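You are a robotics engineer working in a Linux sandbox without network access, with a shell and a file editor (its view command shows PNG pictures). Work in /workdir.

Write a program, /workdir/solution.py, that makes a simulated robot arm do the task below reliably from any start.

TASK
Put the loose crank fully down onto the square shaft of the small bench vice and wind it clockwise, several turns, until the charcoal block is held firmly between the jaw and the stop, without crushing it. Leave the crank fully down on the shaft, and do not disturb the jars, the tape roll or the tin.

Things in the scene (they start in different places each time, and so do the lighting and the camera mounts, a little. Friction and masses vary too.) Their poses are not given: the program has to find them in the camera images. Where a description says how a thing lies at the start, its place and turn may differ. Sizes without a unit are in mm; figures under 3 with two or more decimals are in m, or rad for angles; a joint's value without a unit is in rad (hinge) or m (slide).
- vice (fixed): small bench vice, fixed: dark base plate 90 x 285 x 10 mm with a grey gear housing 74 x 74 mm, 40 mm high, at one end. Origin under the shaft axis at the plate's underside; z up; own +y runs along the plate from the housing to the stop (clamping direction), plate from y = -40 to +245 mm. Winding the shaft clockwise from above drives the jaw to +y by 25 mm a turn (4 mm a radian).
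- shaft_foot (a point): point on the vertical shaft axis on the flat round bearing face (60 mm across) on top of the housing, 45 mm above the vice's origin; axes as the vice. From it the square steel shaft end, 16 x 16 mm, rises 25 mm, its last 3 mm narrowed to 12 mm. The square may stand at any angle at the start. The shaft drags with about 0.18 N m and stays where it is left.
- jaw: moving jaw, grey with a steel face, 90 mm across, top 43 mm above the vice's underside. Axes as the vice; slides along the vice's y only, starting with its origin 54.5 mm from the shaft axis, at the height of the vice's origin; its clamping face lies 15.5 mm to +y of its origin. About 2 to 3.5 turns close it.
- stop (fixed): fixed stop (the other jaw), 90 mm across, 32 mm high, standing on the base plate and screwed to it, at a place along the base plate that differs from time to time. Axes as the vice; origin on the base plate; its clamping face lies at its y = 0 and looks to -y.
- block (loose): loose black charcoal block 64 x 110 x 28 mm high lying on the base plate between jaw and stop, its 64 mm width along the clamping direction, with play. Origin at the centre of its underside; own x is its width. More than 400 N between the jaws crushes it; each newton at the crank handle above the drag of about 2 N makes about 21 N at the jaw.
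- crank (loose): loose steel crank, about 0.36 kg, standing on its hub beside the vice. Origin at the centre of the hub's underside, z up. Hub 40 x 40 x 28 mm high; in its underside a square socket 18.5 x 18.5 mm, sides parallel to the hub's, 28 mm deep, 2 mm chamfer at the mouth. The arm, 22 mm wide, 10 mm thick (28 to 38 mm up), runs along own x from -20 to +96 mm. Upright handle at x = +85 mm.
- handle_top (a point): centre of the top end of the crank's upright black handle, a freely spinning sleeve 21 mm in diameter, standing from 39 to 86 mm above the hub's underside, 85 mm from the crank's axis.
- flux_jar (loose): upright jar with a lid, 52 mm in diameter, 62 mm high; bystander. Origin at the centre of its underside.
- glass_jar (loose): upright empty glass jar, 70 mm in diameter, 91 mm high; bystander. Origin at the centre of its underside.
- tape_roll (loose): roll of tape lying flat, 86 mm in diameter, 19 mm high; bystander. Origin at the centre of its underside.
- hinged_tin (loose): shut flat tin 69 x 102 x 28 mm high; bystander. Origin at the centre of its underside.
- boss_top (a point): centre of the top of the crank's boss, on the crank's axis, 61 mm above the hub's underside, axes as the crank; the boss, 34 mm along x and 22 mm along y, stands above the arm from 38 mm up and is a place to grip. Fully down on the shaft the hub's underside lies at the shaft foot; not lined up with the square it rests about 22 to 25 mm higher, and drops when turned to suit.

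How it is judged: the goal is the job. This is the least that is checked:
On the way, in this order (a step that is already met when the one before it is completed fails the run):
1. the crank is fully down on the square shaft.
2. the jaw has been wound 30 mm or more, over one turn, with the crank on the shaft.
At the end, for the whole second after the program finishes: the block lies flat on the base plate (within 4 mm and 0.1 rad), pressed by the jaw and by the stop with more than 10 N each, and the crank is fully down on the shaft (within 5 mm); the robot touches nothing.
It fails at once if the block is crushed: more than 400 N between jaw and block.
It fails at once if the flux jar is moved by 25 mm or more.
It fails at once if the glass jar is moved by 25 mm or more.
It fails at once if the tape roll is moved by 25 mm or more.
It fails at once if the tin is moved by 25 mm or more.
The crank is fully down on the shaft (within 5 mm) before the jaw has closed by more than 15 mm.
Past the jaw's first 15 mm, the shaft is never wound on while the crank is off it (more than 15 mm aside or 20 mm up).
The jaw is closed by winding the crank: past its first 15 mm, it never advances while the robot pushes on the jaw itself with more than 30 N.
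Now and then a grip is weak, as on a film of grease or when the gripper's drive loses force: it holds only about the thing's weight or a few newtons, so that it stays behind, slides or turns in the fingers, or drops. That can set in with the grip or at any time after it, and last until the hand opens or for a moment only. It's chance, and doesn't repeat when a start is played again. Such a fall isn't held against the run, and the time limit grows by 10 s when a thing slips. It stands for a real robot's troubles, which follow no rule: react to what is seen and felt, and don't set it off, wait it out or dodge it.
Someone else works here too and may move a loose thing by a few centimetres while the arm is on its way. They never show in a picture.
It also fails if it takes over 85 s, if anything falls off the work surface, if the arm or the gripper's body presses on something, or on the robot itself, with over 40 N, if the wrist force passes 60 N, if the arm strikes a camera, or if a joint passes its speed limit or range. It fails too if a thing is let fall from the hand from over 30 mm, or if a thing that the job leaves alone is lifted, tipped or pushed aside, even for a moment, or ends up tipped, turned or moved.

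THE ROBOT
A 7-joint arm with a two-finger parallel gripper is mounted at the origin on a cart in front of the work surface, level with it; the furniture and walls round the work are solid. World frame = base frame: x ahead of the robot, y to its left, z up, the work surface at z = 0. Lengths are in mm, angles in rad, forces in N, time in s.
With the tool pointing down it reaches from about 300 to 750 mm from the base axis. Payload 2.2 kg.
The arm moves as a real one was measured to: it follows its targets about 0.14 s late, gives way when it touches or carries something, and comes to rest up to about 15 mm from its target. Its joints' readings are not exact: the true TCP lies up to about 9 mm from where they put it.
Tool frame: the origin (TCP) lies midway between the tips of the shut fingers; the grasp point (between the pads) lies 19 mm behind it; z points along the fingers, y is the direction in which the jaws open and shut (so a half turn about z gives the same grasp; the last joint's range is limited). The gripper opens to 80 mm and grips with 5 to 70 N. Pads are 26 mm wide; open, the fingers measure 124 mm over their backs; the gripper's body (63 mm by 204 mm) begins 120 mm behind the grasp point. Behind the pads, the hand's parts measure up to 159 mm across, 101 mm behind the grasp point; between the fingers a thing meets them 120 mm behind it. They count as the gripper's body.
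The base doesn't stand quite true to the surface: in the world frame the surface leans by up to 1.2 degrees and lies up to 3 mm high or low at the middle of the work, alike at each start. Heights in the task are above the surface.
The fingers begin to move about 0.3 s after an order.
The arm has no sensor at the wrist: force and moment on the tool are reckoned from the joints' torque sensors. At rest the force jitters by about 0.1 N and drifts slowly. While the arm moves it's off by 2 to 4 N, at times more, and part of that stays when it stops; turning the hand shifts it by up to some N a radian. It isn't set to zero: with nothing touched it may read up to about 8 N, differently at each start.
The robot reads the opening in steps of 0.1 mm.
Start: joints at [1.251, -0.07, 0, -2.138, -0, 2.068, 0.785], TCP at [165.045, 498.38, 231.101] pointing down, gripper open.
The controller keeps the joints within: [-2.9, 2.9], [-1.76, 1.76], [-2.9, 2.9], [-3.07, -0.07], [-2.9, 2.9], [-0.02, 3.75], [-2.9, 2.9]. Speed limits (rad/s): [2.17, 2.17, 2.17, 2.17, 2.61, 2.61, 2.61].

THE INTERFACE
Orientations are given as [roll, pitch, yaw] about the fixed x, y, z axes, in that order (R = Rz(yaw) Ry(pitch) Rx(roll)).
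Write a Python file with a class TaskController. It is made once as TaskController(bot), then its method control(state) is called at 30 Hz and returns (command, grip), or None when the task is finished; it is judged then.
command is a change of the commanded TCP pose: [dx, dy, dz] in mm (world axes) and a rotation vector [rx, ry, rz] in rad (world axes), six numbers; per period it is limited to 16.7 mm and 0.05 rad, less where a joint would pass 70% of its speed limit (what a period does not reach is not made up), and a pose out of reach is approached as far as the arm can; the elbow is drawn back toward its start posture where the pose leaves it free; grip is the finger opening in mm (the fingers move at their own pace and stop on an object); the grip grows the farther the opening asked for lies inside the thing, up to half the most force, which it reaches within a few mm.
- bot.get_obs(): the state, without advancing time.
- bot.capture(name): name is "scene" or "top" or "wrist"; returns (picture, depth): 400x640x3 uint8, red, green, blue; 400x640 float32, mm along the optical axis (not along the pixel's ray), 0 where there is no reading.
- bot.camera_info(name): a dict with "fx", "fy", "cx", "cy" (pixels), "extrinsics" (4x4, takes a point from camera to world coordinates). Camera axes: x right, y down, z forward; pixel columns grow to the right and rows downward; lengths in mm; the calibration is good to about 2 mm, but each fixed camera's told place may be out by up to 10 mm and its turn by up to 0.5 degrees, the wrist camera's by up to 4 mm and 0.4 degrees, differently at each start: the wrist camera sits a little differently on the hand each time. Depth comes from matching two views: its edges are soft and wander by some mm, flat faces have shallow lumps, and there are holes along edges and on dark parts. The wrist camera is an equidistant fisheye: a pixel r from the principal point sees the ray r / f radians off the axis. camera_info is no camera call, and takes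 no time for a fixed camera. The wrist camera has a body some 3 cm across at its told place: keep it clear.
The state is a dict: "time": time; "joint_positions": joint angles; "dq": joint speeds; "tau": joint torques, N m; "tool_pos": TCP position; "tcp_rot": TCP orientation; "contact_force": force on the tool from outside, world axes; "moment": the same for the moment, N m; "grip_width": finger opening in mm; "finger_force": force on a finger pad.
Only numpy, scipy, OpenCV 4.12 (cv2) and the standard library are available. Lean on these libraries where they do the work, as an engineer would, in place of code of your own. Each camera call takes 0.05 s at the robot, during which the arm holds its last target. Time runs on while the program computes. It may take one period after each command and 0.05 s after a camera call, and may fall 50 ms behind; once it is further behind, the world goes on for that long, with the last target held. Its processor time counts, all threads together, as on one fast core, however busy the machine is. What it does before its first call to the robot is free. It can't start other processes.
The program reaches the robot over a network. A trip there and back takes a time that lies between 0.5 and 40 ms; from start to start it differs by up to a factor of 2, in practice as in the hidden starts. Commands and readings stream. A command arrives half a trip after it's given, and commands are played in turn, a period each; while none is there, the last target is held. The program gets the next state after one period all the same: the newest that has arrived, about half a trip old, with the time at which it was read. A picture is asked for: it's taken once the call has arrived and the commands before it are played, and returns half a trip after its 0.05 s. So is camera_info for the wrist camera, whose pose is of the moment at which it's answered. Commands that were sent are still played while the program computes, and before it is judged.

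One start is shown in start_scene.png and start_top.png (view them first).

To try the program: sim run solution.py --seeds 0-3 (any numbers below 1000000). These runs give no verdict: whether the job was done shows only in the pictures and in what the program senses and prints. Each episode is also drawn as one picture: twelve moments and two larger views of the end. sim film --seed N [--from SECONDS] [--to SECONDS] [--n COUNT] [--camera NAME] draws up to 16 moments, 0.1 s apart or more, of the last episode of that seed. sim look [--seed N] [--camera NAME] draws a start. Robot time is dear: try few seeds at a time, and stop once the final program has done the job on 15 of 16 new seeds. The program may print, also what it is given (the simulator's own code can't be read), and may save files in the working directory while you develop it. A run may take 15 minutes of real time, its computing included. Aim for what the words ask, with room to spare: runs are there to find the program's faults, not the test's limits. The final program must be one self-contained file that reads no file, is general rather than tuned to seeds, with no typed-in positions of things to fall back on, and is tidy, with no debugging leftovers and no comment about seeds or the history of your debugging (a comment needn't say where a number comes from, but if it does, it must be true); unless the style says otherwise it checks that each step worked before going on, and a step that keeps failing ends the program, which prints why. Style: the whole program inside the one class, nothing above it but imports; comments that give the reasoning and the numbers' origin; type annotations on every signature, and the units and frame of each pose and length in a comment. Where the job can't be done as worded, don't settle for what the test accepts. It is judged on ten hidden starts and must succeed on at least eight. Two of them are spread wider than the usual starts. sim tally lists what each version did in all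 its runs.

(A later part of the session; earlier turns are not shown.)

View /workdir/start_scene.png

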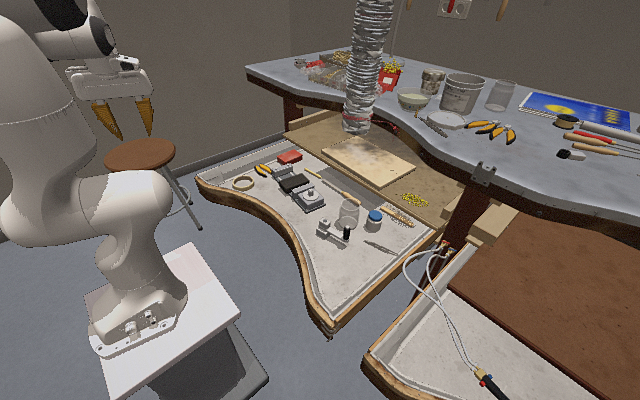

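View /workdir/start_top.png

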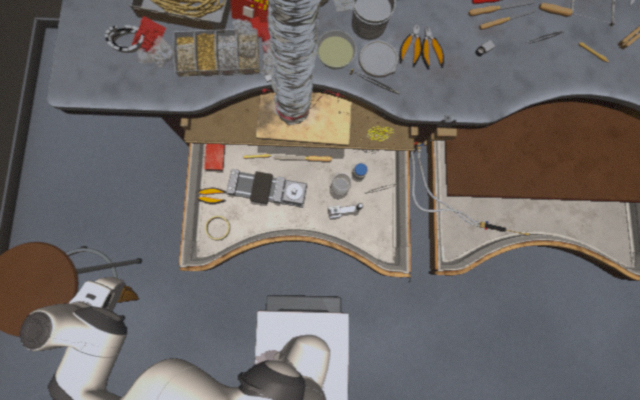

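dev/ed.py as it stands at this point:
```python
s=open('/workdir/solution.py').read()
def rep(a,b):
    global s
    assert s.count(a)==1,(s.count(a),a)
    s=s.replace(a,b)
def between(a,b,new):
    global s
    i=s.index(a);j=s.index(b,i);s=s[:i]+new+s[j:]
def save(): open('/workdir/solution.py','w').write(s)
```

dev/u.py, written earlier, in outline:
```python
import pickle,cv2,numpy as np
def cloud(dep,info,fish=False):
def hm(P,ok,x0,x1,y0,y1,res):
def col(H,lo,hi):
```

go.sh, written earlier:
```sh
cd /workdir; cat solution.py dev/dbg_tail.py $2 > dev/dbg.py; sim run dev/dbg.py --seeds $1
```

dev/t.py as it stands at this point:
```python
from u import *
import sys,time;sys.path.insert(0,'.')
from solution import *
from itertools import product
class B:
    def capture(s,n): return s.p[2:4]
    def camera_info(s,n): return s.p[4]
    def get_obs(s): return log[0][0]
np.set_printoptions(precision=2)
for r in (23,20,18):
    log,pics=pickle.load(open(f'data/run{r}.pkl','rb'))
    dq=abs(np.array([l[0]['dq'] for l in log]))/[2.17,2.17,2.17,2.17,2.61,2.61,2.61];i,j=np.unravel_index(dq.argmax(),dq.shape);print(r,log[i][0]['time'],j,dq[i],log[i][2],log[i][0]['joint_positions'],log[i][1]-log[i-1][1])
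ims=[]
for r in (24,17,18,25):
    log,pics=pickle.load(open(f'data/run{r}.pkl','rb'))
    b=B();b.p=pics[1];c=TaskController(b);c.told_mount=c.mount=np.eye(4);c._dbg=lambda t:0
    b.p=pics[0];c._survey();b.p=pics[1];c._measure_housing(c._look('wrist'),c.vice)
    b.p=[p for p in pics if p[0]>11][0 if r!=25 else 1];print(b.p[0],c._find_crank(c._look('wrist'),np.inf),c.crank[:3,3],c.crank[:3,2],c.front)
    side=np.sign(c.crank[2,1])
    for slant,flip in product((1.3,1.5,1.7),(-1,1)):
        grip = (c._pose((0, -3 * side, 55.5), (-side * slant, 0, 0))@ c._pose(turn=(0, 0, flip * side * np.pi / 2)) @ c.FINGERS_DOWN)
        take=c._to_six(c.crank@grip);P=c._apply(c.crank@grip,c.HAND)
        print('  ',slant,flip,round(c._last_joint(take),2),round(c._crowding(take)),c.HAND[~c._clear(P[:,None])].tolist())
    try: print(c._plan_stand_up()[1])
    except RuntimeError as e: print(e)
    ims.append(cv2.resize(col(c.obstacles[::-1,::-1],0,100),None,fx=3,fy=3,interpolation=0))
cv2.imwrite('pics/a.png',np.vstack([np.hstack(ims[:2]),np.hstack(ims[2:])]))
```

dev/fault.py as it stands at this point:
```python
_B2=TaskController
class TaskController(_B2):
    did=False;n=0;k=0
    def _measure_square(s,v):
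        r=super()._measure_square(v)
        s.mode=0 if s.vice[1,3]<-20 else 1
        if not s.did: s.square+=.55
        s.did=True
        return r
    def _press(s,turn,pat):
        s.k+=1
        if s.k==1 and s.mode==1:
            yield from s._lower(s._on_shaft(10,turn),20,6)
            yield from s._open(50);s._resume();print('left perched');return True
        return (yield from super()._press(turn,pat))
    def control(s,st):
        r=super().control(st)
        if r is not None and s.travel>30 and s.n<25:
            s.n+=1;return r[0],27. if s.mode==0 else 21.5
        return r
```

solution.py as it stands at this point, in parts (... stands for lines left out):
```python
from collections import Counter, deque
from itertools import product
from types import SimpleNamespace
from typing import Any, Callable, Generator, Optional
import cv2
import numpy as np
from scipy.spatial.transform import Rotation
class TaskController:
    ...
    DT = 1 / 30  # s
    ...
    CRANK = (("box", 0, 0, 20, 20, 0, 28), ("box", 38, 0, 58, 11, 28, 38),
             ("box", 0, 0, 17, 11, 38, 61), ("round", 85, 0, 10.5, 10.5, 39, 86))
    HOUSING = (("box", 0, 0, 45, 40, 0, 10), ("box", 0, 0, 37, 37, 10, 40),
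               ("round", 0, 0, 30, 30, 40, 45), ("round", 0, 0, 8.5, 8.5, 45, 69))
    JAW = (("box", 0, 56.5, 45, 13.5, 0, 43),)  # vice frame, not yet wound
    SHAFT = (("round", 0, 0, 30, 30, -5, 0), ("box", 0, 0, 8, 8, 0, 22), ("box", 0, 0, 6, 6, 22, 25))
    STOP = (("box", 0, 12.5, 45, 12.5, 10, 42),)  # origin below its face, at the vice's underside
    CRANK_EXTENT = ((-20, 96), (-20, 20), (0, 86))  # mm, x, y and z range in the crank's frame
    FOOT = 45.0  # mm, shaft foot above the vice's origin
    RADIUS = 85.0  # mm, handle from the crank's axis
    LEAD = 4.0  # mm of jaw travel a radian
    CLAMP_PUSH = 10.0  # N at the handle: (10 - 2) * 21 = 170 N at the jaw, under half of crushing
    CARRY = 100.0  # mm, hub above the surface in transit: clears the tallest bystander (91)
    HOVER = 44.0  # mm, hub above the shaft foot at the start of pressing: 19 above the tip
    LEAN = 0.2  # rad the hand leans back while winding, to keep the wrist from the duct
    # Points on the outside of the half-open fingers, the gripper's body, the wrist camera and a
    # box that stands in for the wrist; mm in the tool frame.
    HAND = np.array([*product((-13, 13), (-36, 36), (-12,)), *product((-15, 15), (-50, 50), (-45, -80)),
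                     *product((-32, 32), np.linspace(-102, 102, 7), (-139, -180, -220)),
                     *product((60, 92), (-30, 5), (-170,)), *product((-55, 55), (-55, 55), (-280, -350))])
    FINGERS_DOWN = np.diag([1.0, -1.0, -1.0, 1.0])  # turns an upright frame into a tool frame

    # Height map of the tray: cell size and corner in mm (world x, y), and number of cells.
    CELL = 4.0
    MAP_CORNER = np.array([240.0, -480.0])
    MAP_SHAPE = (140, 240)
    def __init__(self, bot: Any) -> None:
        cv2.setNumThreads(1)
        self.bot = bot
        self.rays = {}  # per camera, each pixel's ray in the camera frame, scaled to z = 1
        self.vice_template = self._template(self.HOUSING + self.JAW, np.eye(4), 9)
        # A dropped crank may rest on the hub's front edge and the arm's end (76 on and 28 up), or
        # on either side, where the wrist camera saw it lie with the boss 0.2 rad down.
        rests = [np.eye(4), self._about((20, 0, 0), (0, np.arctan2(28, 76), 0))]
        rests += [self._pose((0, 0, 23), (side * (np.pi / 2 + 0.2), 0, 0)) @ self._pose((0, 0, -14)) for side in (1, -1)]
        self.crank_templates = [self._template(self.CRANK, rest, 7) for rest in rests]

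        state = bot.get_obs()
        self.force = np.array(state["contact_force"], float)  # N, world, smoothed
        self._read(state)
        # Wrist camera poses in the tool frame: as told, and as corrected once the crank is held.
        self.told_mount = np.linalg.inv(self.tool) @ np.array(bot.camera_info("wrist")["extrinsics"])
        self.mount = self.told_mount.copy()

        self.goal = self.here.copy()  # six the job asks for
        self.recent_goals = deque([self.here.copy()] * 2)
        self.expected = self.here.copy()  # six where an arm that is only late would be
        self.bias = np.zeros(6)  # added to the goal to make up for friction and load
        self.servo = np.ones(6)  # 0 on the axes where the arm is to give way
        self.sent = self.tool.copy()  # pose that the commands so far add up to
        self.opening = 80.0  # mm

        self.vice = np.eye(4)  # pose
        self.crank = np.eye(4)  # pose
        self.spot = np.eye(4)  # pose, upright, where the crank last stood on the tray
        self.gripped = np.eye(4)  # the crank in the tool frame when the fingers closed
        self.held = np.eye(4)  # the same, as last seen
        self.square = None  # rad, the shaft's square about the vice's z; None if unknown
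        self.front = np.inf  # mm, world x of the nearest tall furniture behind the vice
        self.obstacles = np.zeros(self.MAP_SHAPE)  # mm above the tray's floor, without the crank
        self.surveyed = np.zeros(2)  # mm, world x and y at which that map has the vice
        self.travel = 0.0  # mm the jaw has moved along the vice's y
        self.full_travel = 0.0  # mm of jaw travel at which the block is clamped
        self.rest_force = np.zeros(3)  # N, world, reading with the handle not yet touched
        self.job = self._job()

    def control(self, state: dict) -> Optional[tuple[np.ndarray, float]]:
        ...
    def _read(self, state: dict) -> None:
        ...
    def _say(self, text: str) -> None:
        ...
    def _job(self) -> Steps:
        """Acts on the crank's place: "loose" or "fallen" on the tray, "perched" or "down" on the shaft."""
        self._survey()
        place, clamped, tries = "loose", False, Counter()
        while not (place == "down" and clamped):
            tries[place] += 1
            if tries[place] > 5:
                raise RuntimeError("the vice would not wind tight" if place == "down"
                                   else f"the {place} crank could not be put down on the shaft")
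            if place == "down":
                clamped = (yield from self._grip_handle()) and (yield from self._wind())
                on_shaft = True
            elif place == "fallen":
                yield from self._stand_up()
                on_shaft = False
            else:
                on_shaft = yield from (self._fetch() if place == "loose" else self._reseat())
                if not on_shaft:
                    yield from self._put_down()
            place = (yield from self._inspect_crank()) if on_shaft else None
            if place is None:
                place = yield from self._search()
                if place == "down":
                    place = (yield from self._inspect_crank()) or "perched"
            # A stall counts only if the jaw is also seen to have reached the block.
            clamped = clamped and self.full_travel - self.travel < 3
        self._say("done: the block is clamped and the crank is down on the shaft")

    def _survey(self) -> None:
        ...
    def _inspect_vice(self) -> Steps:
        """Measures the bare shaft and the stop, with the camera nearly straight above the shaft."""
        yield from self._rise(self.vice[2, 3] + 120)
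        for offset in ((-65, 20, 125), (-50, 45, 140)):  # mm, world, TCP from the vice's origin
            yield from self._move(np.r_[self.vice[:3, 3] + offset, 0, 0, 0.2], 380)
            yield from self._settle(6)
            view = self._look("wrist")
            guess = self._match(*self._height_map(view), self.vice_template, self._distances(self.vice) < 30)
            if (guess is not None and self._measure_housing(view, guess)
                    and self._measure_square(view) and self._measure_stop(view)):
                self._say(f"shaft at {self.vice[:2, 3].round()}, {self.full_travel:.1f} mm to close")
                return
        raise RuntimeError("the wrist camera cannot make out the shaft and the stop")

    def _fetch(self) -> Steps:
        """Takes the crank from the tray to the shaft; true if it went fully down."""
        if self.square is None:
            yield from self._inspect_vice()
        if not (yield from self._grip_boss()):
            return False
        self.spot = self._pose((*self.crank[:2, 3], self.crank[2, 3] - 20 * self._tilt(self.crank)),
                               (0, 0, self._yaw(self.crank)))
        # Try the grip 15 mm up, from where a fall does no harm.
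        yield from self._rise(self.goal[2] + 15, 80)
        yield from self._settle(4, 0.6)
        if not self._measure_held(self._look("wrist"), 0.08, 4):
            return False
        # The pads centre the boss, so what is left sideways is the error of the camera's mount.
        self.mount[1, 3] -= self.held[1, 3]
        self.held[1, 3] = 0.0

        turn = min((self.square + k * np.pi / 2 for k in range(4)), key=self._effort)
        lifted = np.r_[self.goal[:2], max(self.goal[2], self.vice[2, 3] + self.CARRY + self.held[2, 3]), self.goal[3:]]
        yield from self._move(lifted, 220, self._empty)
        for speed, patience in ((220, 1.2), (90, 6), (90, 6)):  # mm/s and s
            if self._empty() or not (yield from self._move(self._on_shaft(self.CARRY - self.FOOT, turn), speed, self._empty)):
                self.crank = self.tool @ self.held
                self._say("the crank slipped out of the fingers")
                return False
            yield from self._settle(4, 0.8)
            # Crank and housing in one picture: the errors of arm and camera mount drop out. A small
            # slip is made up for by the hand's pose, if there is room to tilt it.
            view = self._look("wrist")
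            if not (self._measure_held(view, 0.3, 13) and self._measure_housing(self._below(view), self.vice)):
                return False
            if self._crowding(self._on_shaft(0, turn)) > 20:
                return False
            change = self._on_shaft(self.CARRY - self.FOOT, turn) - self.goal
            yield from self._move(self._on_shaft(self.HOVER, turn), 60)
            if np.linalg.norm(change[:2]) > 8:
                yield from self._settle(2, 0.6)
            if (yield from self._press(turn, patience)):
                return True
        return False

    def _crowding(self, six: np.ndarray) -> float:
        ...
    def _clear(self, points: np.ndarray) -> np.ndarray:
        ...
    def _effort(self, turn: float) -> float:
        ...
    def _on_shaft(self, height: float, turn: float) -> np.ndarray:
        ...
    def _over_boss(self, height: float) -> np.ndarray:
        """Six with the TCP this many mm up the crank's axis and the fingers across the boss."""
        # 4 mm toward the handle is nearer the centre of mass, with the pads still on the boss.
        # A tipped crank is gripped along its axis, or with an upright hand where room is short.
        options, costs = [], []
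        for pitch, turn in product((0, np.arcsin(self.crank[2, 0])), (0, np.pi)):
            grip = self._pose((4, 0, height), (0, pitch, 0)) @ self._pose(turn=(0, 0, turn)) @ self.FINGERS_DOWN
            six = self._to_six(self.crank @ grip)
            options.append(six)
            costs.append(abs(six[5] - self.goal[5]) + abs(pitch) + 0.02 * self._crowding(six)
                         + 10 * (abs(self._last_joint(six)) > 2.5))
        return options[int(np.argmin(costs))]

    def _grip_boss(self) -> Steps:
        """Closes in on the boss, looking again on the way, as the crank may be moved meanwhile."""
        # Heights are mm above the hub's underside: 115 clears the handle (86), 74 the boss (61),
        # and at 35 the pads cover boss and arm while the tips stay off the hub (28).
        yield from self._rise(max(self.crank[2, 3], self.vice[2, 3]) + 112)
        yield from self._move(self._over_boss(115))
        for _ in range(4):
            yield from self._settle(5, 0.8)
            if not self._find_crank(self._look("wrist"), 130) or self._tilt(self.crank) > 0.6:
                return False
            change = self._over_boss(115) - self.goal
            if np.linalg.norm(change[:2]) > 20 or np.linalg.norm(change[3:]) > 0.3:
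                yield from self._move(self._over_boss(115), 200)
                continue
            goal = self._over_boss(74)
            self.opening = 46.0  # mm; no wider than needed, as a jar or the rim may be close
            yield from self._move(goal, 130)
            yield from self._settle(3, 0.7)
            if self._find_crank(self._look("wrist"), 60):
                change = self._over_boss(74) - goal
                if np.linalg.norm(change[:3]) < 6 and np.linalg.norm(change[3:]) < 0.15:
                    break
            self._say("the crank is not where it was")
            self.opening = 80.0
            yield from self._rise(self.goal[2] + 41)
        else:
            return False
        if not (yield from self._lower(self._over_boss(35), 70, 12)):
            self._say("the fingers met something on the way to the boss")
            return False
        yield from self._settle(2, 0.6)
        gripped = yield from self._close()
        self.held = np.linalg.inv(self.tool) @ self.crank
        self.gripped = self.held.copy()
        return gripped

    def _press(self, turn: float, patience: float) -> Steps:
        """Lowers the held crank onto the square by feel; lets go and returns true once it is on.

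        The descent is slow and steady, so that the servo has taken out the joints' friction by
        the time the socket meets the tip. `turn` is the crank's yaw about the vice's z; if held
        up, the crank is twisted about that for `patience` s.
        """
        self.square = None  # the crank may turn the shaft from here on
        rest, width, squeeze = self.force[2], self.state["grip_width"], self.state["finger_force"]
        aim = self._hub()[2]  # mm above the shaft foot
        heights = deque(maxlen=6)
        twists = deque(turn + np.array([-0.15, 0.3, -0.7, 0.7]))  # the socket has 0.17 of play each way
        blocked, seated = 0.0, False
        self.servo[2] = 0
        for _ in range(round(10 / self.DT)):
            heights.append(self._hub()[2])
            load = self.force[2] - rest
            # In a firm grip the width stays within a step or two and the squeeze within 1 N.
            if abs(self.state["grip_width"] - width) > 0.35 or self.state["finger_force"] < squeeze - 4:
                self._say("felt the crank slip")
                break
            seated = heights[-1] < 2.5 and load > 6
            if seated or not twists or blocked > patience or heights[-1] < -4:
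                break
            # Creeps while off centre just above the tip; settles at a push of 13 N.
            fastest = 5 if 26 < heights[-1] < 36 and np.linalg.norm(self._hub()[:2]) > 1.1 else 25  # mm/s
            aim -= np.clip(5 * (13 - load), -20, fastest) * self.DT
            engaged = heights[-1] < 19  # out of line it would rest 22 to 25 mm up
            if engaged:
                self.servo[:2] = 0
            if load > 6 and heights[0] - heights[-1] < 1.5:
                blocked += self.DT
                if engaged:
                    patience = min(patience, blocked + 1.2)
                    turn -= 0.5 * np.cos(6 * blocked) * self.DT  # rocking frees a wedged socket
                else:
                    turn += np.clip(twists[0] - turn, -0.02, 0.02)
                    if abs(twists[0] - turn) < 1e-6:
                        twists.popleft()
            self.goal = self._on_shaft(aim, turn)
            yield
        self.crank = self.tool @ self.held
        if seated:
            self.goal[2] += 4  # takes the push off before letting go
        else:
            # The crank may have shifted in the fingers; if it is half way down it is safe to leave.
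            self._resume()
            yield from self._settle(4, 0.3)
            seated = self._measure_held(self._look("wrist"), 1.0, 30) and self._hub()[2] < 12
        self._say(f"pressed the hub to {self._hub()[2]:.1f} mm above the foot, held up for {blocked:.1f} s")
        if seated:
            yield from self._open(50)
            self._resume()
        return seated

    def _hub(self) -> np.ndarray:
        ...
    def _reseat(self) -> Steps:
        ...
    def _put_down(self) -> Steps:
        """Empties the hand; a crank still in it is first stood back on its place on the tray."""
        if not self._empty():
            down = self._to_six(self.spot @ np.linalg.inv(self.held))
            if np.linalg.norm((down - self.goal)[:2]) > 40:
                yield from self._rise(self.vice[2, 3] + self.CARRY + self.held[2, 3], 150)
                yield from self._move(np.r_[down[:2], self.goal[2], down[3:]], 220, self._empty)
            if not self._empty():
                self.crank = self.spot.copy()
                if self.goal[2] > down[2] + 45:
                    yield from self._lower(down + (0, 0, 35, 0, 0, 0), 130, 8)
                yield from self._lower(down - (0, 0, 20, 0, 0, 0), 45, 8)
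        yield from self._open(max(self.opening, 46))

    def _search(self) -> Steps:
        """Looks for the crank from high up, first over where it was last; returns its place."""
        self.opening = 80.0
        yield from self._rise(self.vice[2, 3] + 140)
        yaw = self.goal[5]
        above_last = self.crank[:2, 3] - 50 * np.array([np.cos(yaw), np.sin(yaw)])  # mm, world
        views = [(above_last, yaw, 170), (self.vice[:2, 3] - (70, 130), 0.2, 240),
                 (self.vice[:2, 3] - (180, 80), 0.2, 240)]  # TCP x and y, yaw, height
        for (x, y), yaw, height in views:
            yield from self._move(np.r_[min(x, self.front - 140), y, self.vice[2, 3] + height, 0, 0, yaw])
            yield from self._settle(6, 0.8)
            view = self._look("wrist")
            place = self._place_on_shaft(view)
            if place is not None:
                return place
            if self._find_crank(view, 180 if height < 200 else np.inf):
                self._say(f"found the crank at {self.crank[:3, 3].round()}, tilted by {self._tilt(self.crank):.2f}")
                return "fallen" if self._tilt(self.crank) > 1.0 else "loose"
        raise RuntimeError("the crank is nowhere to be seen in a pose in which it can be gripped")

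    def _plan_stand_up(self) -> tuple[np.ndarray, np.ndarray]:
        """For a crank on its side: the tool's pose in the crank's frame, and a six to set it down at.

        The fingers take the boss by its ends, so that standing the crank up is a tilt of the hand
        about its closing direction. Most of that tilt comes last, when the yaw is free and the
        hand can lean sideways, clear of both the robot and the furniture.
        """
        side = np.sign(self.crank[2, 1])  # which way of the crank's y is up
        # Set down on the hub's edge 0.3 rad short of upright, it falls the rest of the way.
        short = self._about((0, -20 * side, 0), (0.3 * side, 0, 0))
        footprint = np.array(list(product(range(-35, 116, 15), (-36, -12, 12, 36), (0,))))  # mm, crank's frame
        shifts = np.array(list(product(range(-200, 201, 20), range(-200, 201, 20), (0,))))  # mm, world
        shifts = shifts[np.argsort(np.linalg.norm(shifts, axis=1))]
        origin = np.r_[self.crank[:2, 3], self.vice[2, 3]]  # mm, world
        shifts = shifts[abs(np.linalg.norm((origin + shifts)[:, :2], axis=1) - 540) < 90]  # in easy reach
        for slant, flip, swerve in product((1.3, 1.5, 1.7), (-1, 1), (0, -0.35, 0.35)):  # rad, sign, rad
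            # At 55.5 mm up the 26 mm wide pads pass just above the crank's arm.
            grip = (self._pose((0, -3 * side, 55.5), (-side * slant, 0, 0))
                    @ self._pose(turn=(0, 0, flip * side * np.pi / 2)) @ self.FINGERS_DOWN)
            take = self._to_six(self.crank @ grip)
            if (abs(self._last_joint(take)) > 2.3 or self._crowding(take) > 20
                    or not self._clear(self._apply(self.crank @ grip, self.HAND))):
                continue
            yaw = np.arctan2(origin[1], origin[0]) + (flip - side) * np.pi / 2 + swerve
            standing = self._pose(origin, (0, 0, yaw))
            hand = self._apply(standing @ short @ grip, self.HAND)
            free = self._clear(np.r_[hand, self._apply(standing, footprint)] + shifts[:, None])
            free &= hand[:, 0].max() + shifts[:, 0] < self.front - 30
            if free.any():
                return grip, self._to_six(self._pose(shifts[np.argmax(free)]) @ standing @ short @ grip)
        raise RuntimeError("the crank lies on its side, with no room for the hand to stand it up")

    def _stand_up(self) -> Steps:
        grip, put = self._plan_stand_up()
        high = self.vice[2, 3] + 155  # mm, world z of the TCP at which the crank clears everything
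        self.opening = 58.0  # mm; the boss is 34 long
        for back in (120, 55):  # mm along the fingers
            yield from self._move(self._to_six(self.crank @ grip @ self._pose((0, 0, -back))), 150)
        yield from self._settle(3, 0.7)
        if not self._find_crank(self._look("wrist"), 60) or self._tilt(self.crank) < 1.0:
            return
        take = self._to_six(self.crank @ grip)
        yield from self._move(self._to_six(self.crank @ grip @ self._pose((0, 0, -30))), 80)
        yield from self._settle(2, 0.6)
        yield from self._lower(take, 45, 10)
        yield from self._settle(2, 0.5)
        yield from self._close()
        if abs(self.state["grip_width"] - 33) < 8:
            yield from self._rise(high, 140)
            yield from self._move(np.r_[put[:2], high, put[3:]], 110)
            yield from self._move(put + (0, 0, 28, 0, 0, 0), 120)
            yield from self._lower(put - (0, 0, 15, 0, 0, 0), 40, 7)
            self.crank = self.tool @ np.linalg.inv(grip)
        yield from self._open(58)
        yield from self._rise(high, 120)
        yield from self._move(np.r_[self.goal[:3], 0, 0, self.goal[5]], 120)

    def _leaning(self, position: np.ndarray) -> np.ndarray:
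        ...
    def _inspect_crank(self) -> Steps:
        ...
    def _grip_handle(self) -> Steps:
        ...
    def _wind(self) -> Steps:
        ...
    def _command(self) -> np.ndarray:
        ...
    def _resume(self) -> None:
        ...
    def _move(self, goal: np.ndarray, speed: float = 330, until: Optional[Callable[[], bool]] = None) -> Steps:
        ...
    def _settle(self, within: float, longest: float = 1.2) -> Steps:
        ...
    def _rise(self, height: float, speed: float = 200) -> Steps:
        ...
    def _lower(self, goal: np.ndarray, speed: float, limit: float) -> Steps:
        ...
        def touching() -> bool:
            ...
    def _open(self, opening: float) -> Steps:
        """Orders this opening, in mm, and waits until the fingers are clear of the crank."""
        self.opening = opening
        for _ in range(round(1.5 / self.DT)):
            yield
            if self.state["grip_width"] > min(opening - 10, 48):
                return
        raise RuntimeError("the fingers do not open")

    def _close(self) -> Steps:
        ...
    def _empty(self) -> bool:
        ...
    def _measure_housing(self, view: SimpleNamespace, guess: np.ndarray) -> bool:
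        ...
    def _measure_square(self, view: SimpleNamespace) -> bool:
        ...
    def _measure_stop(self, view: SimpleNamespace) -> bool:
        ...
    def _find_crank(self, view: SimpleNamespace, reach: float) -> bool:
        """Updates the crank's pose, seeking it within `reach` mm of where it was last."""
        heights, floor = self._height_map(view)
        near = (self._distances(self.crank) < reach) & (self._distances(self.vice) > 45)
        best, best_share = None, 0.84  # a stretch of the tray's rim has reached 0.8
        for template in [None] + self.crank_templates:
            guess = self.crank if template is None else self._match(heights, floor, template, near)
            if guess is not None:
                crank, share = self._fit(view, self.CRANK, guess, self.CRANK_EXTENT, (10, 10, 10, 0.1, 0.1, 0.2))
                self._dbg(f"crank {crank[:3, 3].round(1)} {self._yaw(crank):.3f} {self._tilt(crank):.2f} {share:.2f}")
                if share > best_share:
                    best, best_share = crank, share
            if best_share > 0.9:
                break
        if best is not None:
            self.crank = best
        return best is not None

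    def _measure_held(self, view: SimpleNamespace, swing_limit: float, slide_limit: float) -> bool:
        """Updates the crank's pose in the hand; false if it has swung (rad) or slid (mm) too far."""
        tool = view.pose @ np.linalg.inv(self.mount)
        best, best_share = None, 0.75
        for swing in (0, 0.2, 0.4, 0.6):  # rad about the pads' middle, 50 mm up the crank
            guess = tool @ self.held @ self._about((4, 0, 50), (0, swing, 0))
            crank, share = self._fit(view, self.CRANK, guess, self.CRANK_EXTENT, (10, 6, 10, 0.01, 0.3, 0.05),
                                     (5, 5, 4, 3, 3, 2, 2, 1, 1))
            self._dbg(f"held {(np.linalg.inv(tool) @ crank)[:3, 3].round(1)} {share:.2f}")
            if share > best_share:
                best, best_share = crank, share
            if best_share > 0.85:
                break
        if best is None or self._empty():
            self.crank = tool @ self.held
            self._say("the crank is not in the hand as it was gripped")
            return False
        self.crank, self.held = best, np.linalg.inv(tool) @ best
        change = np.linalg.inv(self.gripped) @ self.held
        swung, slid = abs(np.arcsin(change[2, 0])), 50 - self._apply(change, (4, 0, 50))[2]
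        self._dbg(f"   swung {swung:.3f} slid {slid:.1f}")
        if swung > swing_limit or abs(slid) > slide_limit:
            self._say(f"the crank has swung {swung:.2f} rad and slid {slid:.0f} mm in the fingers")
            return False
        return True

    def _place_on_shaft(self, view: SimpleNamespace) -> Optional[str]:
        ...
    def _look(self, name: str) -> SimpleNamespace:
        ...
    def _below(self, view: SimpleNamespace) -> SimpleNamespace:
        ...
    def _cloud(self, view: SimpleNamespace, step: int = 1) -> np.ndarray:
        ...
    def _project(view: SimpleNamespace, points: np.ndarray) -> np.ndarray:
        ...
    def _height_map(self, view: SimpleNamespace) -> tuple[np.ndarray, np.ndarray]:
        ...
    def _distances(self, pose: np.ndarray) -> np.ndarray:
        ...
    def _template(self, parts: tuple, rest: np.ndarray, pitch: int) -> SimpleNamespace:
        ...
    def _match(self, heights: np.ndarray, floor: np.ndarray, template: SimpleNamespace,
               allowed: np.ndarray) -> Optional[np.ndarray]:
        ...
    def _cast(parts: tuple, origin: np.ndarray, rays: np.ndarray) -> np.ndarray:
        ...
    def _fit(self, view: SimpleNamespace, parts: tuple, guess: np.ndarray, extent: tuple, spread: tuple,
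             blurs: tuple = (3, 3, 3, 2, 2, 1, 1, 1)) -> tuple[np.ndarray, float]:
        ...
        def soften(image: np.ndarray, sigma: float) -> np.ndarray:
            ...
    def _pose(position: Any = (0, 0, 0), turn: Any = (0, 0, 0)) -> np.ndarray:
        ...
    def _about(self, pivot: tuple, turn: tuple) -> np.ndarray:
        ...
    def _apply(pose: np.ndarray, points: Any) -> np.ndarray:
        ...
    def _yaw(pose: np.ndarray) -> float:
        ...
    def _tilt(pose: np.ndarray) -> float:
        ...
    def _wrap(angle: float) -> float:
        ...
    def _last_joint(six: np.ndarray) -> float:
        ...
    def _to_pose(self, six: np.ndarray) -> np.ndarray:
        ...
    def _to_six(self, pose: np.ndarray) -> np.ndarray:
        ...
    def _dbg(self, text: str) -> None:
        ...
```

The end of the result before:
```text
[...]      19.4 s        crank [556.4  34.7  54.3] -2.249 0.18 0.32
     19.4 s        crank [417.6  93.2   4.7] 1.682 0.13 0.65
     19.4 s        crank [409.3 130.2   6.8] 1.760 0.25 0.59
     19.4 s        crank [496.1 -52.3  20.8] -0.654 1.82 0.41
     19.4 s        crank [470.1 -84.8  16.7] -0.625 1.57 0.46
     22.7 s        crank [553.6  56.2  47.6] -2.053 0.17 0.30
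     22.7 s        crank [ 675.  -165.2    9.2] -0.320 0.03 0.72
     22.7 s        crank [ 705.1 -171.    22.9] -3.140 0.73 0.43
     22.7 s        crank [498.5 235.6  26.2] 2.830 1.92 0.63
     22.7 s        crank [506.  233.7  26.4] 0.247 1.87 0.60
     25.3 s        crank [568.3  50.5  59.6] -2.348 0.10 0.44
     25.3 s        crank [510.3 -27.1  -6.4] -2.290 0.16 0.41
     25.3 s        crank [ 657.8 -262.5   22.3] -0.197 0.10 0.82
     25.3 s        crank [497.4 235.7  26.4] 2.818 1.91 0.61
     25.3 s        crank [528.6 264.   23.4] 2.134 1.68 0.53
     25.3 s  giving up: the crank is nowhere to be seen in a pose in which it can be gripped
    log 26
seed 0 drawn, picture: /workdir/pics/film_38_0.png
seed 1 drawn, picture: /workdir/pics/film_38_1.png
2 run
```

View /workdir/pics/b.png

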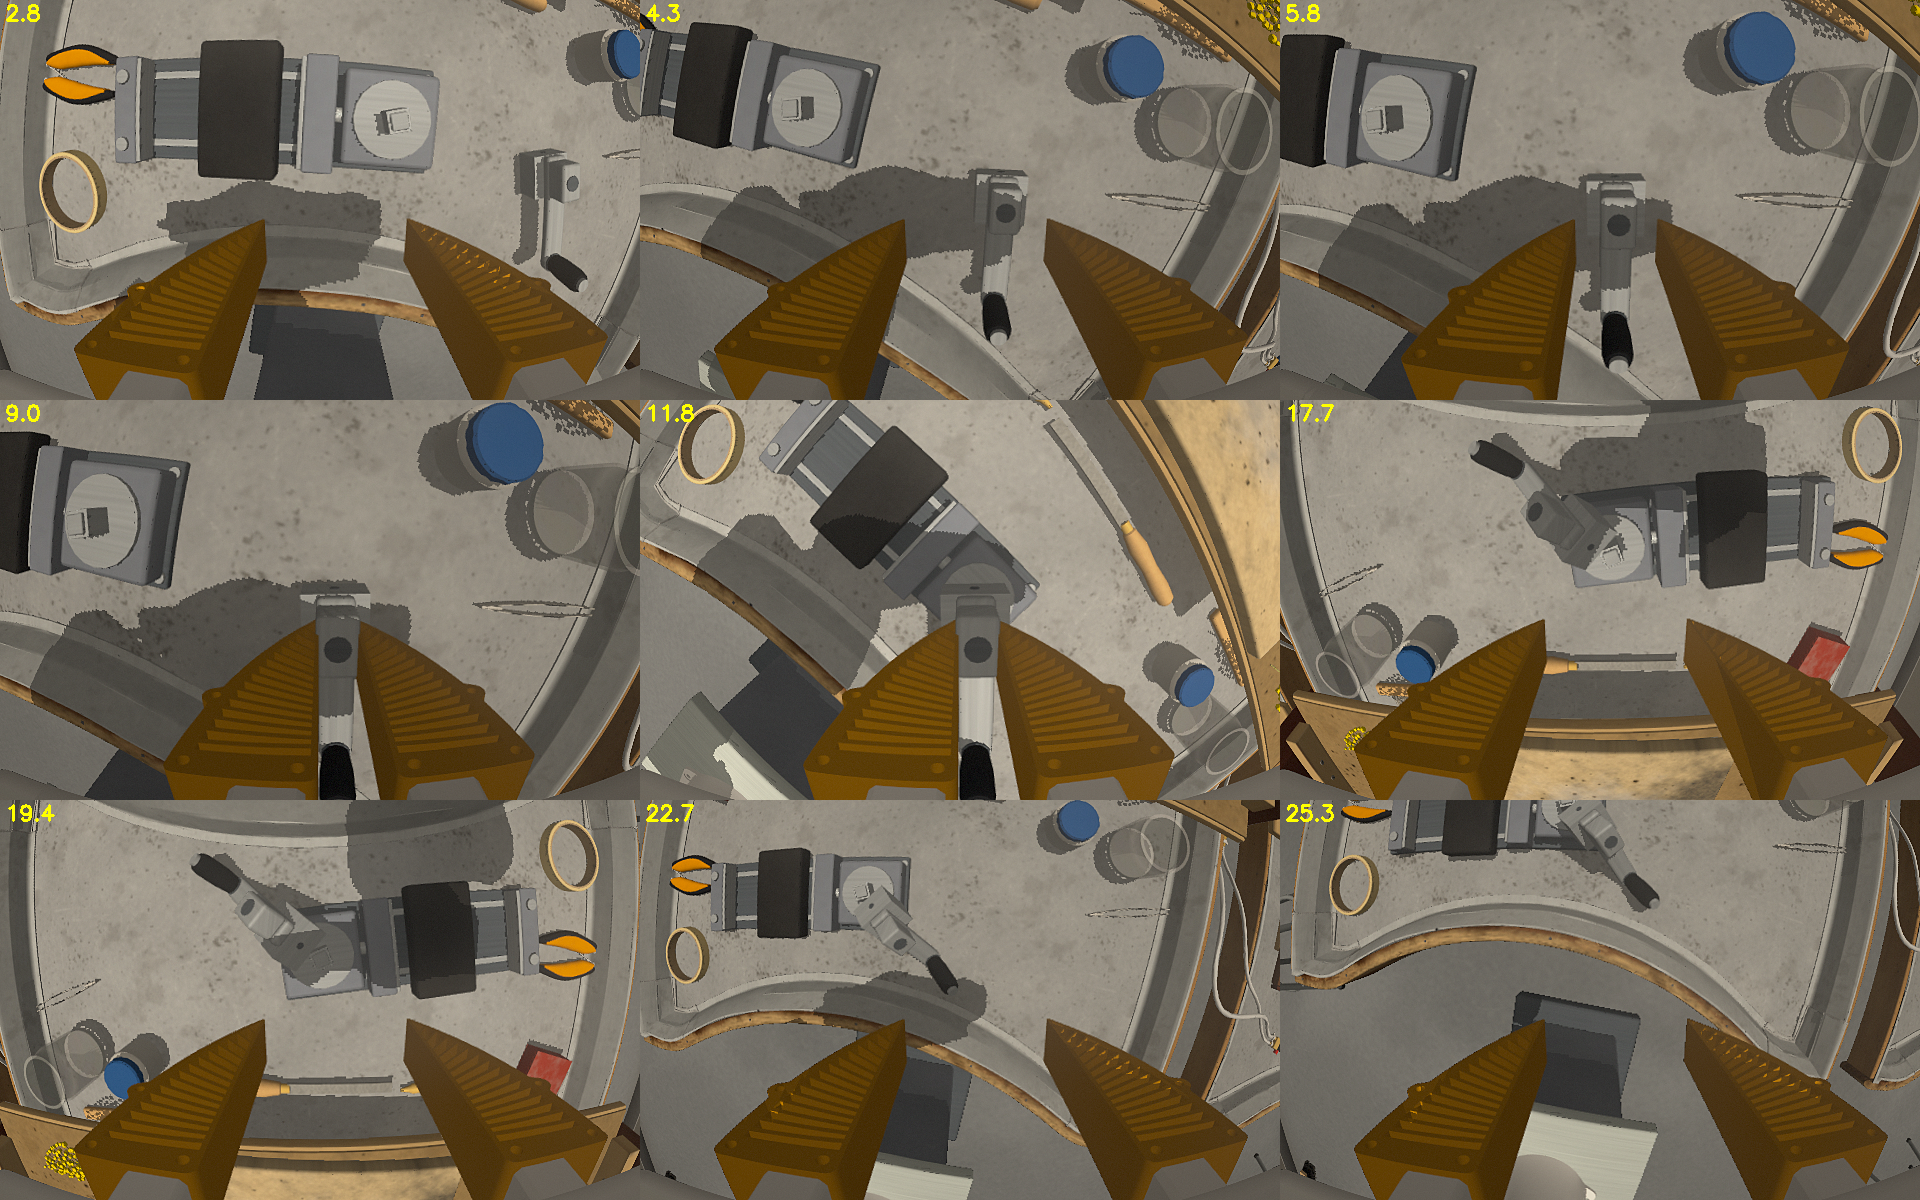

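```bash
cd /workdir; cat > dev/e5.py <<'E'
from ed import *
between("        # A dropped crank may rest","        self.crank_templates =",'''        # Dropped, the crank may rest on its arm's end with the hub on the floor (0.35 rad) or up on
        # the vice, or it may lie on either side with the boss 0.2 rad down.
        rests = [np.eye(4)]
        rests += [self._pose((-14 * np.sin(pitch), 0, 96 * np.sin(pitch) - 28 * np.cos(pitch)), (0, pitch, 0))
                  for pitch in (0.35, 0.65, 0.85)]
        rests += [self._pose((0, 0, 23), (side * (np.pi / 2 + 0.2), 0, 0)) @ self._pose((0, 0, -14)) for side in (1, -1)]
''')
rep("near = (self._distances(self.crank) < reach) & (self._distances(self.vice) > 45)","near = self._distances(self.crank) < reach")
rep('''        if self.square is None:
            yield from self._inspect_vice()
''','')
rep('''        self._survey()
''','''        self._survey()
        yield from self._inspect_vice()
''')
rep('''        yield from self._rise(self.vice[2, 3] + 120)
        for offset''','''        for offset''')
rep("self.square = None  # rad, the shaft's square about the vice's z; None if unknown","self.square = 0.0  # rad, a side of the shaft's square about the vice's z")
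rep('''        self.square = None  # the crank may turn the shaft from here on
''','')
rep('''                self.servo[:2] = 0
            if load''','''                self.servo[:2] = 0
                self.square = turn  # from here on the crank takes the shaft with it
            if load''')
between("        self.spot = self._pose((*self.crank","        # Try the grip","        self.spot = self.crank.copy()\n")
rep("# pose, upright, where the crank last stood on the tray","# pose from which the crank was last taken")
rep("is first stood back on its place on the tray","is first put back where it was taken from")
rep('''            if (yield from self._press(turn, patience)):
                return True
''','''            if (yield from self._press(turn, patience)):
                return True
            turn += self._wrap(4 * (self.square - turn)) / 4
''')
between('''        # A tipped crank is gripped along''','''    def _grip_boss''','''        # A tipped crank is gripped along its axis if the hand has room for it and need not tilt
        # by much over 0.4 rad; otherwise less so, with the tips' corners kept off the hub.
        options, costs = [], []
        for part, turn in product((0, 0.5, 1), (0, np.pi)):
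            pitch = part * np.arcsin(self.crank[2, 0])
            grip = self._pose((4, 0, height + 13 * abs(np.sin(pitch))), (0, pitch, 0)) @ self._pose(turn=(0, 0, turn))
            six = self._to_six(self.crank @ grip @ self.FINGERS_DOWN)
            options.append(six)
            costs.append(abs(six[5] - self.goal[5]) + abs(pitch) + 3 * max(np.linalg.norm(six[3:5]) - 0.4, 0)
                         + 0.02 * self._crowding(six) + 10 * (abs(self._last_joint(six)) > 2.5))
        return options[int(np.argmin(costs))]

''')
rep('''130) or self._tilt(self.crank) > 0.6:''','''130) or self._fallen():''')
rep('''60) or self._tilt(self.crank) < 1.0:''','''60) or not self._fallen():''')
rep('''"fallen" if self._tilt(self.crank) > 1.0 else''','''"fallen" if self._fallen() else''')
rep('''    def _plan_stand_up(''','''    def _fallen(self) -> bool:
        """Whether the crank lies on its side, so with its y axis nearer upright than level."""
        return abs(self.crank[2, 1]) > 0.7

    def _plan_stand_up(''')
rep("*product((-13, 13), (-36, 36), (-12,)), *product((-15, 15), (-50, 50), (-45, -80)),","*product((-13, 13), (-33, 33), (-12,)), *product((-13, 13), (-42, 42), (-45,)),\n                     *product((-15, 15), (-50, 50), (-80,)),")
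rep("self.opening = 58.0","self.opening = 54.0");rep("self._open(58)","self._open(54)")
rep('''            if self._find_crank(self._look("wrist"), 60):
                change''','''            if self._find_crank(self._look("wrist"), 60) and not self._fallen():
                change''')
rep("min(opening - 10, 48)","min(opening - 10, 42)")
save()
E
python3 dev/e5.py; cat > dev/t.py <<'E'
from u import *
import sys,time;sys.path.insert(0,'.')
from solution import *
class B:
    def capture(s,n): return s.p[2:4]
    def camera_info(s,n): return s.p[4]
    def get_obs(s): return log[0][0]
for r,t0 in ((26,17),(22,12),(17,11),(24,12)):
    log,pics=pickle.load(open(f'data/run{r}.pkl','rb'))
    b=B();b.p=pics[1];c=TaskController(b);c.told_mount=c.mount=np.eye(4)
    b.p=pics[0];c._survey();b.p=pics[1];c._measure_housing(c._look('wrist'),c.vice)
    for p in [p for p in pics if p[0]>t0][:3]:
        b.p=p;c.crank=c.vice@c._pose((0,0,70));t=time.time();print(r,p[0],c._find_crank(c._look('wrist'),180 if r!=17 else 400),time.time()-t)
    if c._fallen():
        try: print(c._plan_stand_up()[1])
        except RuntimeError as e: print(e)
E
python3 dev/t.py
```

```text
  0.0 s        housing [555.   46.9   5.3] 0.129 0.95
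  0.0 s        crank [563.8  50.5  33.6] 0.126 0.47 0.22
  0.0 s        crank [482.7 -86.3 -13.9] 1.580 0.32 0.44
  0.0 s        crank [503.1 -27.8  -1.8] -0.327 0.45 0.33
  0.0 s        crank [543.5  18.   60.4] -2.227 0.87 0.97
26 17.6833 True 0.14804553985595703
  0.0 s        crank [555.3  48.8  31.6] 0.135 0.67 0.26
  0.0 s        crank [417.6  89.3   4.6] 1.683 0.13 0.64
  0.0 s        crank [418.2 -37.   13.1] -1.613 0.36 0.55
  0.0 s        crank [544.6  17.5  60.3] -2.232 0.87 0.98
26 19.35 True 0.11659741401672363
  0.0 s        crank [544.4  52.8  31.1] 0.347 0.67 0.27
  0.0 s        crank [498.4 -19.8  -9. ] -2.240 0.15 0.37
  0.0 s        crank [496.9 -13.2  -4.3] -2.232 0.27 0.29
  0.0 s        crank [540.5  24.9  59.3] -2.232 0.87 0.99
26 22.6667 True 0.11958098411560059
  0.0 s        housing [552.4  44.2   5.1] -0.137 0.93
  0.0 s        crank [532.9  42.2  20.3] -0.148 0.25 0.38
  0.0 s        crank [391.2 110.7   0.4] -0.395 0.17 0.46
  0.0 s        crank [396.2 112.    2.3] -0.453 0.23 0.42
  0.0 s        crank [540.2  45.6  28.5] -0.742 0.83 0.39
  0.0 s        crank [540.5 135.9  40.6] -2.028 1.88 0.92
22 13.7917 True 0.2632009983062744
  0.0 s        crank [535.3  53.7  22.4] 0.029 0.38 0.35
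  0.0 s        crank [418.  -39.8  -0.2] 2.867 0.27 0.68
  0.0 s        crank [424.2  11.3   8. ] 3.049 0.44 0.73
  0.0 s        crank [538.9  43.5  28. ] -0.849 0.83 0.43
  0.0 s        crank [540.3 134.   40.1] -2.031 1.88 0.90
  0.0 s        crank [569.1  38.8  34.1] 3.036 1.91 0.49
22 15.625 True 0.33284997940063477
  0.0 s        crank [551.7  44.5  75.1] -0.137 0.01 0.00
  0.0 s        crank [423.1   2.2   2.5] 2.920 0.25 0.44
  0.0 s        crank [426.8   9.2   5.2] 2.943 0.46 0.49
  0.0 s        crank [369.4  74.4  38.4] 0.748 0.65 0.00
  0.0 s        crank [384.   86.3  56.3] -2.527 0.86 0.00
  0.0 s        crank [618.3 176.4  26.9] -0.681 1.78 0.41
  0.0 s        crank [604.5 155.6  24.6] -0.179 1.54 0.47
22 18.8333 False 0.28183889389038086
  0.0 s        housing [536.2 -37.    5.6] 0.104 0.94
  0.0 s        crank [535.2 -34.7  31.4] 0.387 0.83 0.31
  0.0 s        crank [367.3 210.8  14.9] 2.174 0.15 0.40
  0.0 s        crank [370.6 203.2  17.5] 2.141 0.47 0.44
  0.0 s        crank [ 531.3 -449.2   15.5] 3.129 0.70 0.26
  0.0 s        crank [ 522.7 -455.1   29.1] -3.051 0.87 0.28
  0.0 s        crank [ 502.2 -248.    34.2] 0.724 1.82 0.97
17 12.1417 True 0.5506250858306885
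  0.0 s        crank [521.8 -35.7  27.8] 0.314 0.69 0.33
  0.0 s        crank [ 667.  -161.4    8. ] -0.435 0.07 0.79
  0.0 s        crank [ 665.1 -160.    27. ] -0.412 0.26 0.82
  0.0 s        crank [ 653.6 -258.4   44.4] 0.083 0.62 0.45
  0.0 s        crank [ 652.1 -256.2   52.8] -0.003 0.80 0.42
  0.0 s        crank [ 502.2 -247.9   34.2] 0.707 1.82 0.97
17 13.4083 True 0.5645174980163574
  0.0 s        crank [547.7 -30.   43.7] -0.067 0.06 0.86
  0.0 s        crank [ 341.8 -223.4    2.2] -1.894 0.14 0.52
  0.0 s        crank [ 346.  -209.1   17.5] -1.801 0.46 0.50
  0.0 s        crank [ 538.8 -453.6   21.9] -3.139 0.75 0.37
  0.0 s        crank [ 528.4 -456.9   34.8] -2.956 0.89 0.38
  0.0 s        crank [ 502.2 -249.1   34.6] 0.714 1.83 0.96
17 15.3667 True 0.4538569450378418
[ 544.38343403 -109.01871966   63.65604867    1.39147426   -0.15427046    1.46037891]
  0.0 s        housing [569.3  16.1   7.4] -0.041 0.95
  0.0 s        crank [569.8  29.4  45.2] -0.146 0.18 0.54
  0.0 s        crank [414.  -64.9   1.9] -1.688 0.21 0.64
  0.0 s        crank [417.2 -47.6   4.2] -1.597 0.27 0.59
  0.0 s        crank [567.8  26.4  38.4] -1.269 0.99 0.45
  0.0 s        crank [ 577.6 -123.    30.9] 0.799 1.71 0.50
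  0.0 s        crank [ 589.1 -115.2   32.7] -2.773 1.74 0.98
24 13.8333 True 0.2584564685821533
the crank lies on its side, with no room for the hand to stand it up
```

```bash
cd /workdir; cat > dev/e6.py <<'E'
from ed import *
rep('''                if share > best_share:
                    best, best_share = crank, share
            if best_share > 0.9:''','''                if share > best_share and self._in_sight(view, crank):
                    best, best_share = crank, share
            if best_share > 0.9:''')
rep("best, best_share = None, 0.84  # a stretch of the tray's rim has reached 0.8","best, best_share = None, 0.84  # true fits reach 0.9 or so, false ones stay under 0.8")
rep('''    def _measure_held(''','''    def _in_sight(self, view: SimpleNamespace, crank: np.ndarray) -> bool:
        """Whether most of a crank at this pose would be seen; a sliver of it fits almost anything."""
        marks = [(-15, 0, 38), (0, 0, 61), (15, 0, 61), (35, 0, 38), (55, 0, 38), (85, 0, 70)]  # mm, crank's frame
        pixels = self._project(view, self._apply(np.linalg.inv(view.pose) @ crank, marks)).astype(int)
        pixels = pixels[((pixels >= 2) & (pixels < view.depth.shape[::-1])).all(1)]
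        return sum(view.good[row - 2:row + 3, column - 2:column + 3].any() for column, row in pixels) >= 5

    def _measure_held(''')
rep('''self._dbg(f"crank {crank[:3, 3].round(1)} {self._yaw(crank):.3f} {self._tilt(crank):.2f} {share:.2f}")''','''self._dbg(f"crank {crank[:3, 3].round(1)} {self._yaw(crank):.3f} {self._tilt(crank):.2f} {share:.2f} {self._in_sight(view, crank)}")''')
save()
E
python3 dev/e6.py; python3 dev/t.py | grep -E " 0\.[6-9][0-9] (True|False)| 1.00 (True|False)"
cat > dev/fault.py <<'E'
_B2=TaskController
class TaskController(_B2):
    did=False;k=0;j=0
    def _measure_square(s,v):
        r=super()._measure_square(v);s.true=s.square;s.square+=.55
        return r
    def _press(s,turn,pat):
        s.k+=1
        if s.k==1:
            yield from s._lower(s._on_shaft(10,turn),20,6)
            yield from s._open(50);s._resume();print('left perched');s.square=s.true;return True
        return (yield from super()._press(turn,pat))
    def _inspect_crank(s):
        r=yield from super()._inspect_crank()
        if r=='down' and not s.j: s.j=1;return 'perched'
        if r=='down': s.job=iter(())
        return r
E
(bash dev/go.sh 1-1 dev/fault.py;bash dev/go.sh 4-4 dev/fault.py) > out.txt;  grep -vE "^ +[0-9.]+ s {7}(hous|squa|stop|held)" out.txt
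```

```text
  0.0 s        crank [543.5  18.   60.4] -2.227 0.87 0.97 True
  0.0 s        crank [417.6  89.3   4.6] 1.683 0.13 0.64 False
  0.0 s        crank [544.6  17.5  60.3] -2.232 0.87 0.98 True
  0.0 s        crank [540.5  24.9  59.3] -2.232 0.87 0.99 True
  0.0 s        crank [540.5 135.9  40.6] -2.028 1.88 0.92 True
  0.0 s        crank [418.  -39.8  -0.2] 2.867 0.27 0.68 False
  0.0 s        crank [424.2  11.3   8. ] 3.049 0.44 0.73 False
  0.0 s        crank [540.3 134.   40.1] -2.031 1.88 0.90 True
  0.0 s        crank [ 502.2 -248.    34.2] 0.724 1.82 0.97 True
  0.0 s        crank [ 667.  -161.4    8. ] -0.435 0.07 0.79 False
  0.0 s        crank [ 665.1 -160.    27. ] -0.412 0.26 0.82 False
  0.0 s        crank [ 502.2 -247.9   34.2] 0.707 1.82 0.97 True
  0.0 s        crank [547.7 -30.   43.7] -0.067 0.06 0.86 False
  0.0 s        crank [ 502.2 -249.1   34.6] 0.714 1.83 0.96 True
  0.0 s        crank [414.  -64.9   1.9] -1.688 0.21 0.64 False
  0.0 s        crank [ 589.1 -115.2   32.7] -2.773 1.74 0.98 True
seed 1: ran (52.01 s, 1.02 s of it while the program computed)
  peaks (forces smoothed over 0.04 s; joint_speed as a share of its limit): {'wrist_N': 15.68, 'joint_speed': 0.7}
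  printed:
      2.8 s        housing [555.1  46.8   5.3] 0.138 0.94
      2.8 s        square 0.226 twist -0.064 0.99
      2.8 s        stop 0.95
      2.8 s  shaft at [555.  47.], 66.9 mm to close
      4.3 s        crank [ 541.  -121.7    5.6] -2.787 0.02 0.81 True
      4.3 s        crank [ 541.6 -123.5    6.2] -2.780 0.02 0.96 True
      5.7 s        crank [ 541.4 -121.2    5.9] -2.779 0.01 0.96 True
      9.0 s        held [ 3.8 -4.5 35.2] 0.98
      9.0 s           swung 0.008 slid -0.5
     11.7 s        held [ 3.8 -0.  35.2] 0.98
     11.7 s           swung 0.007 slid -0.5
     11.7 s        housing [556.5  39.4   5.1] 0.137 0.88
    left perched
     17.7 s        housing [557.7  40.5   5.2] 0.121 0.97
     17.7 s  the jaw has travelled -1.0 of 66.9 mm (0.94)
     19.3 s        crank [554.9  36.3  55.4] -2.275 0.15 0.30 True
     19.3 s        crank [417.9  93.9   3.8] 1.685 0.14 0.62 False
     19.3 s        crank [418.  -36.1  12.3] -1.615 0.38 0.53 False
     19.3 s        crank [541.5  24.1  60.3] -2.214 0.87 0.98 True
     19.3 s  found the crank at [542.  24.  60.], tilted by 0.87
     21.9 s        crank [537.2  23.8  58.7] -2.214 0.87 0.96 True
     23.0 s        crank [537.5  23.7  58.8] -2.218 0.86 0.97 True
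     26.1 s        held [19.9 -0.  32.6] 0.98
     26.1 s           swung 0.002 slid 0.2
     29.1 s        held [20.4  0.  32.5] 0.98
     29.1 s           swung 0.008 slid 0.3
     29.1 s        housing [556.5  39.5   5.5] 0.145 0.81
     33.2 s        held [21.3  0.2 32. ] 0.99
     33.2 s           swung 0.027 slid 0.3
     33.2 s  pressed the hub to 21.8 mm above the foot, held up for 1.2 s
     34.7 s        held [20.9  0.2 32.2] 0.98
     34.7 s           swung 0.019 slid 0.3
     34.7 s        housing [556.7  40.8   5.5] 0.140 0.80
     38.2 s  pressed the hub to 0.3 mm above the foot, held up for 0.0 s
     41.2 s        housing [558.4  40.4   5.3] 0.125 0.98
     41.2 s  the jaw has travelled -1.0 of 66.9 mm (0.94)
     41.2 s        on shaft [ 0.4 -0.8  0.1] -1.322 0.01 0.95
     41.2 s  the crank is on the shaft, 0.1 mm above the foot
     42.9 s        crank [559.   39.1  50.3] -1.200 0.02 0.95 True
     44.2 s        crank [558.7  39.9  50.2] -1.200 0.01 0.96 True
     47.6 s  pressed the hub to 0.0 mm above the foot, held up for 0.0 s
     50.5 s        housing [558.2  40.4   5. ] 0.122 0.98
     50.5 s  the jaw has travelled -1.0 of 66.9 mm (0.94)
     50.5 s        on shaft [-0.1  1.5  0.3] -1.314 0.01 0.95
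     50.5 s  the crank is on the shaft, 0.3 mm above the foot
    log 28
seed 1 drawn, picture: /workdir/pics/film_39_1.png
1 run
seed 4: ran (48.63 s, 0.91 s of it while the program computed)
  peaks (forces smoothed over 0.04 s; joint_speed as a share of its limit): {'wrist_N': 12.94, 'joint_speed': 0.62}
  printed:
      3.5 s        housing [609.4  24.8   2.1] -0.124 0.94
      3.5 s        square 0.148 twist -0.046 0.99
      3.5 s        stop 0.95
      3.5 s  shaft at [609.  25.], 65.2 mm to close
      5.5 s        crank [525.3 -72.9   2.6] -1.570 0.01 0.96 True
      6.9 s        crank [525.3 -70.9   2.3] -1.568 0.01 0.96 True
     10.1 s        held [ 3.6 -1.8 32.7] 0.99
     10.1 s           swung 0.010 slid -0.2
     12.3 s        held [ 3.6 -0.  32.8] 0.99
     12.3 s           swung 0.011 slid -0.2
     12.3 s        housing [608.   22.1   2.2] -0.128 0.91
    left perched
     18.1 s        housing [607.7  20.8   1.9] -0.115 0.98
     18.1 s  the jaw has travelled -0.7 of 65.2 mm (0.89)
     19.4 s        crank [622.3  24.7  57.4] -0.949 0.17 0.21 True
     19.4 s        crank [ 678.9 -150.6    7.8] 1.212 0.18 0.77 False
     19.4 s        crank [ 676.9 -158.7    6.7] 1.428 0.30 0.74 False
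     19.4 s        crank [607.6  12.7  64.1] -1.622 0.95 0.96 True
     19.4 s  found the crank at [608.  13.  64.], tilted by 0.95
     22.4 s        crank [606.8  13.8  63.4] -1.630 0.95 0.97 True
     23.6 s        crank [607.   13.8  63.6] -1.645 0.95 0.96 True
     26.3 s        held [21.2 -0.1 35.7] 0.99
     26.3 s           swung 0.002 slid 1.3
     29.6 s        held [21.7 -0.1 35.6] 0.98
     29.6 s           swung 0.006 slid 1.5
     29.6 s        housing [608.7  20.8   2.3] -0.120 0.78
     32.6 s  pressed the hub to -0.9 mm above the foot, held up for 0.3 s
     36.8 s        housing [607.7  21.3   1.9] -0.122 0.98
     36.8 s  the jaw has travelled -0.7 of 65.2 mm (0.91)
     36.8 s        on shaft [-0.3  1.   0.1] -1.523 0.02 0.93
     36.8 s  the crank is on the shaft, 0.1 mm above the foot
     38.8 s        crank [608.2  23.3  47.5] -1.656 0.01 0.96 True
     40.2 s        crank [608.   23.6  46.8] -1.657 0.01 0.95 True
     43.3 s  pressed the hub to -0.4 mm above the foot, held up for 0.0 s
     47.1 s        housing [608.2  21.    2.6] -0.120 0.99
     47.1 s  the jaw has travelled -0.6 of 65.2 mm (0.90)
     47.1 s        on shaft [ 0.2 -0.8  0.1] -1.478 0.01 0.92
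     47.1 s  the crank is on the shaft, 0.1 mm above the foot
    log 29
seed 4 drawn, picture: /workdir/pics/film_40_4.png
1 run
```

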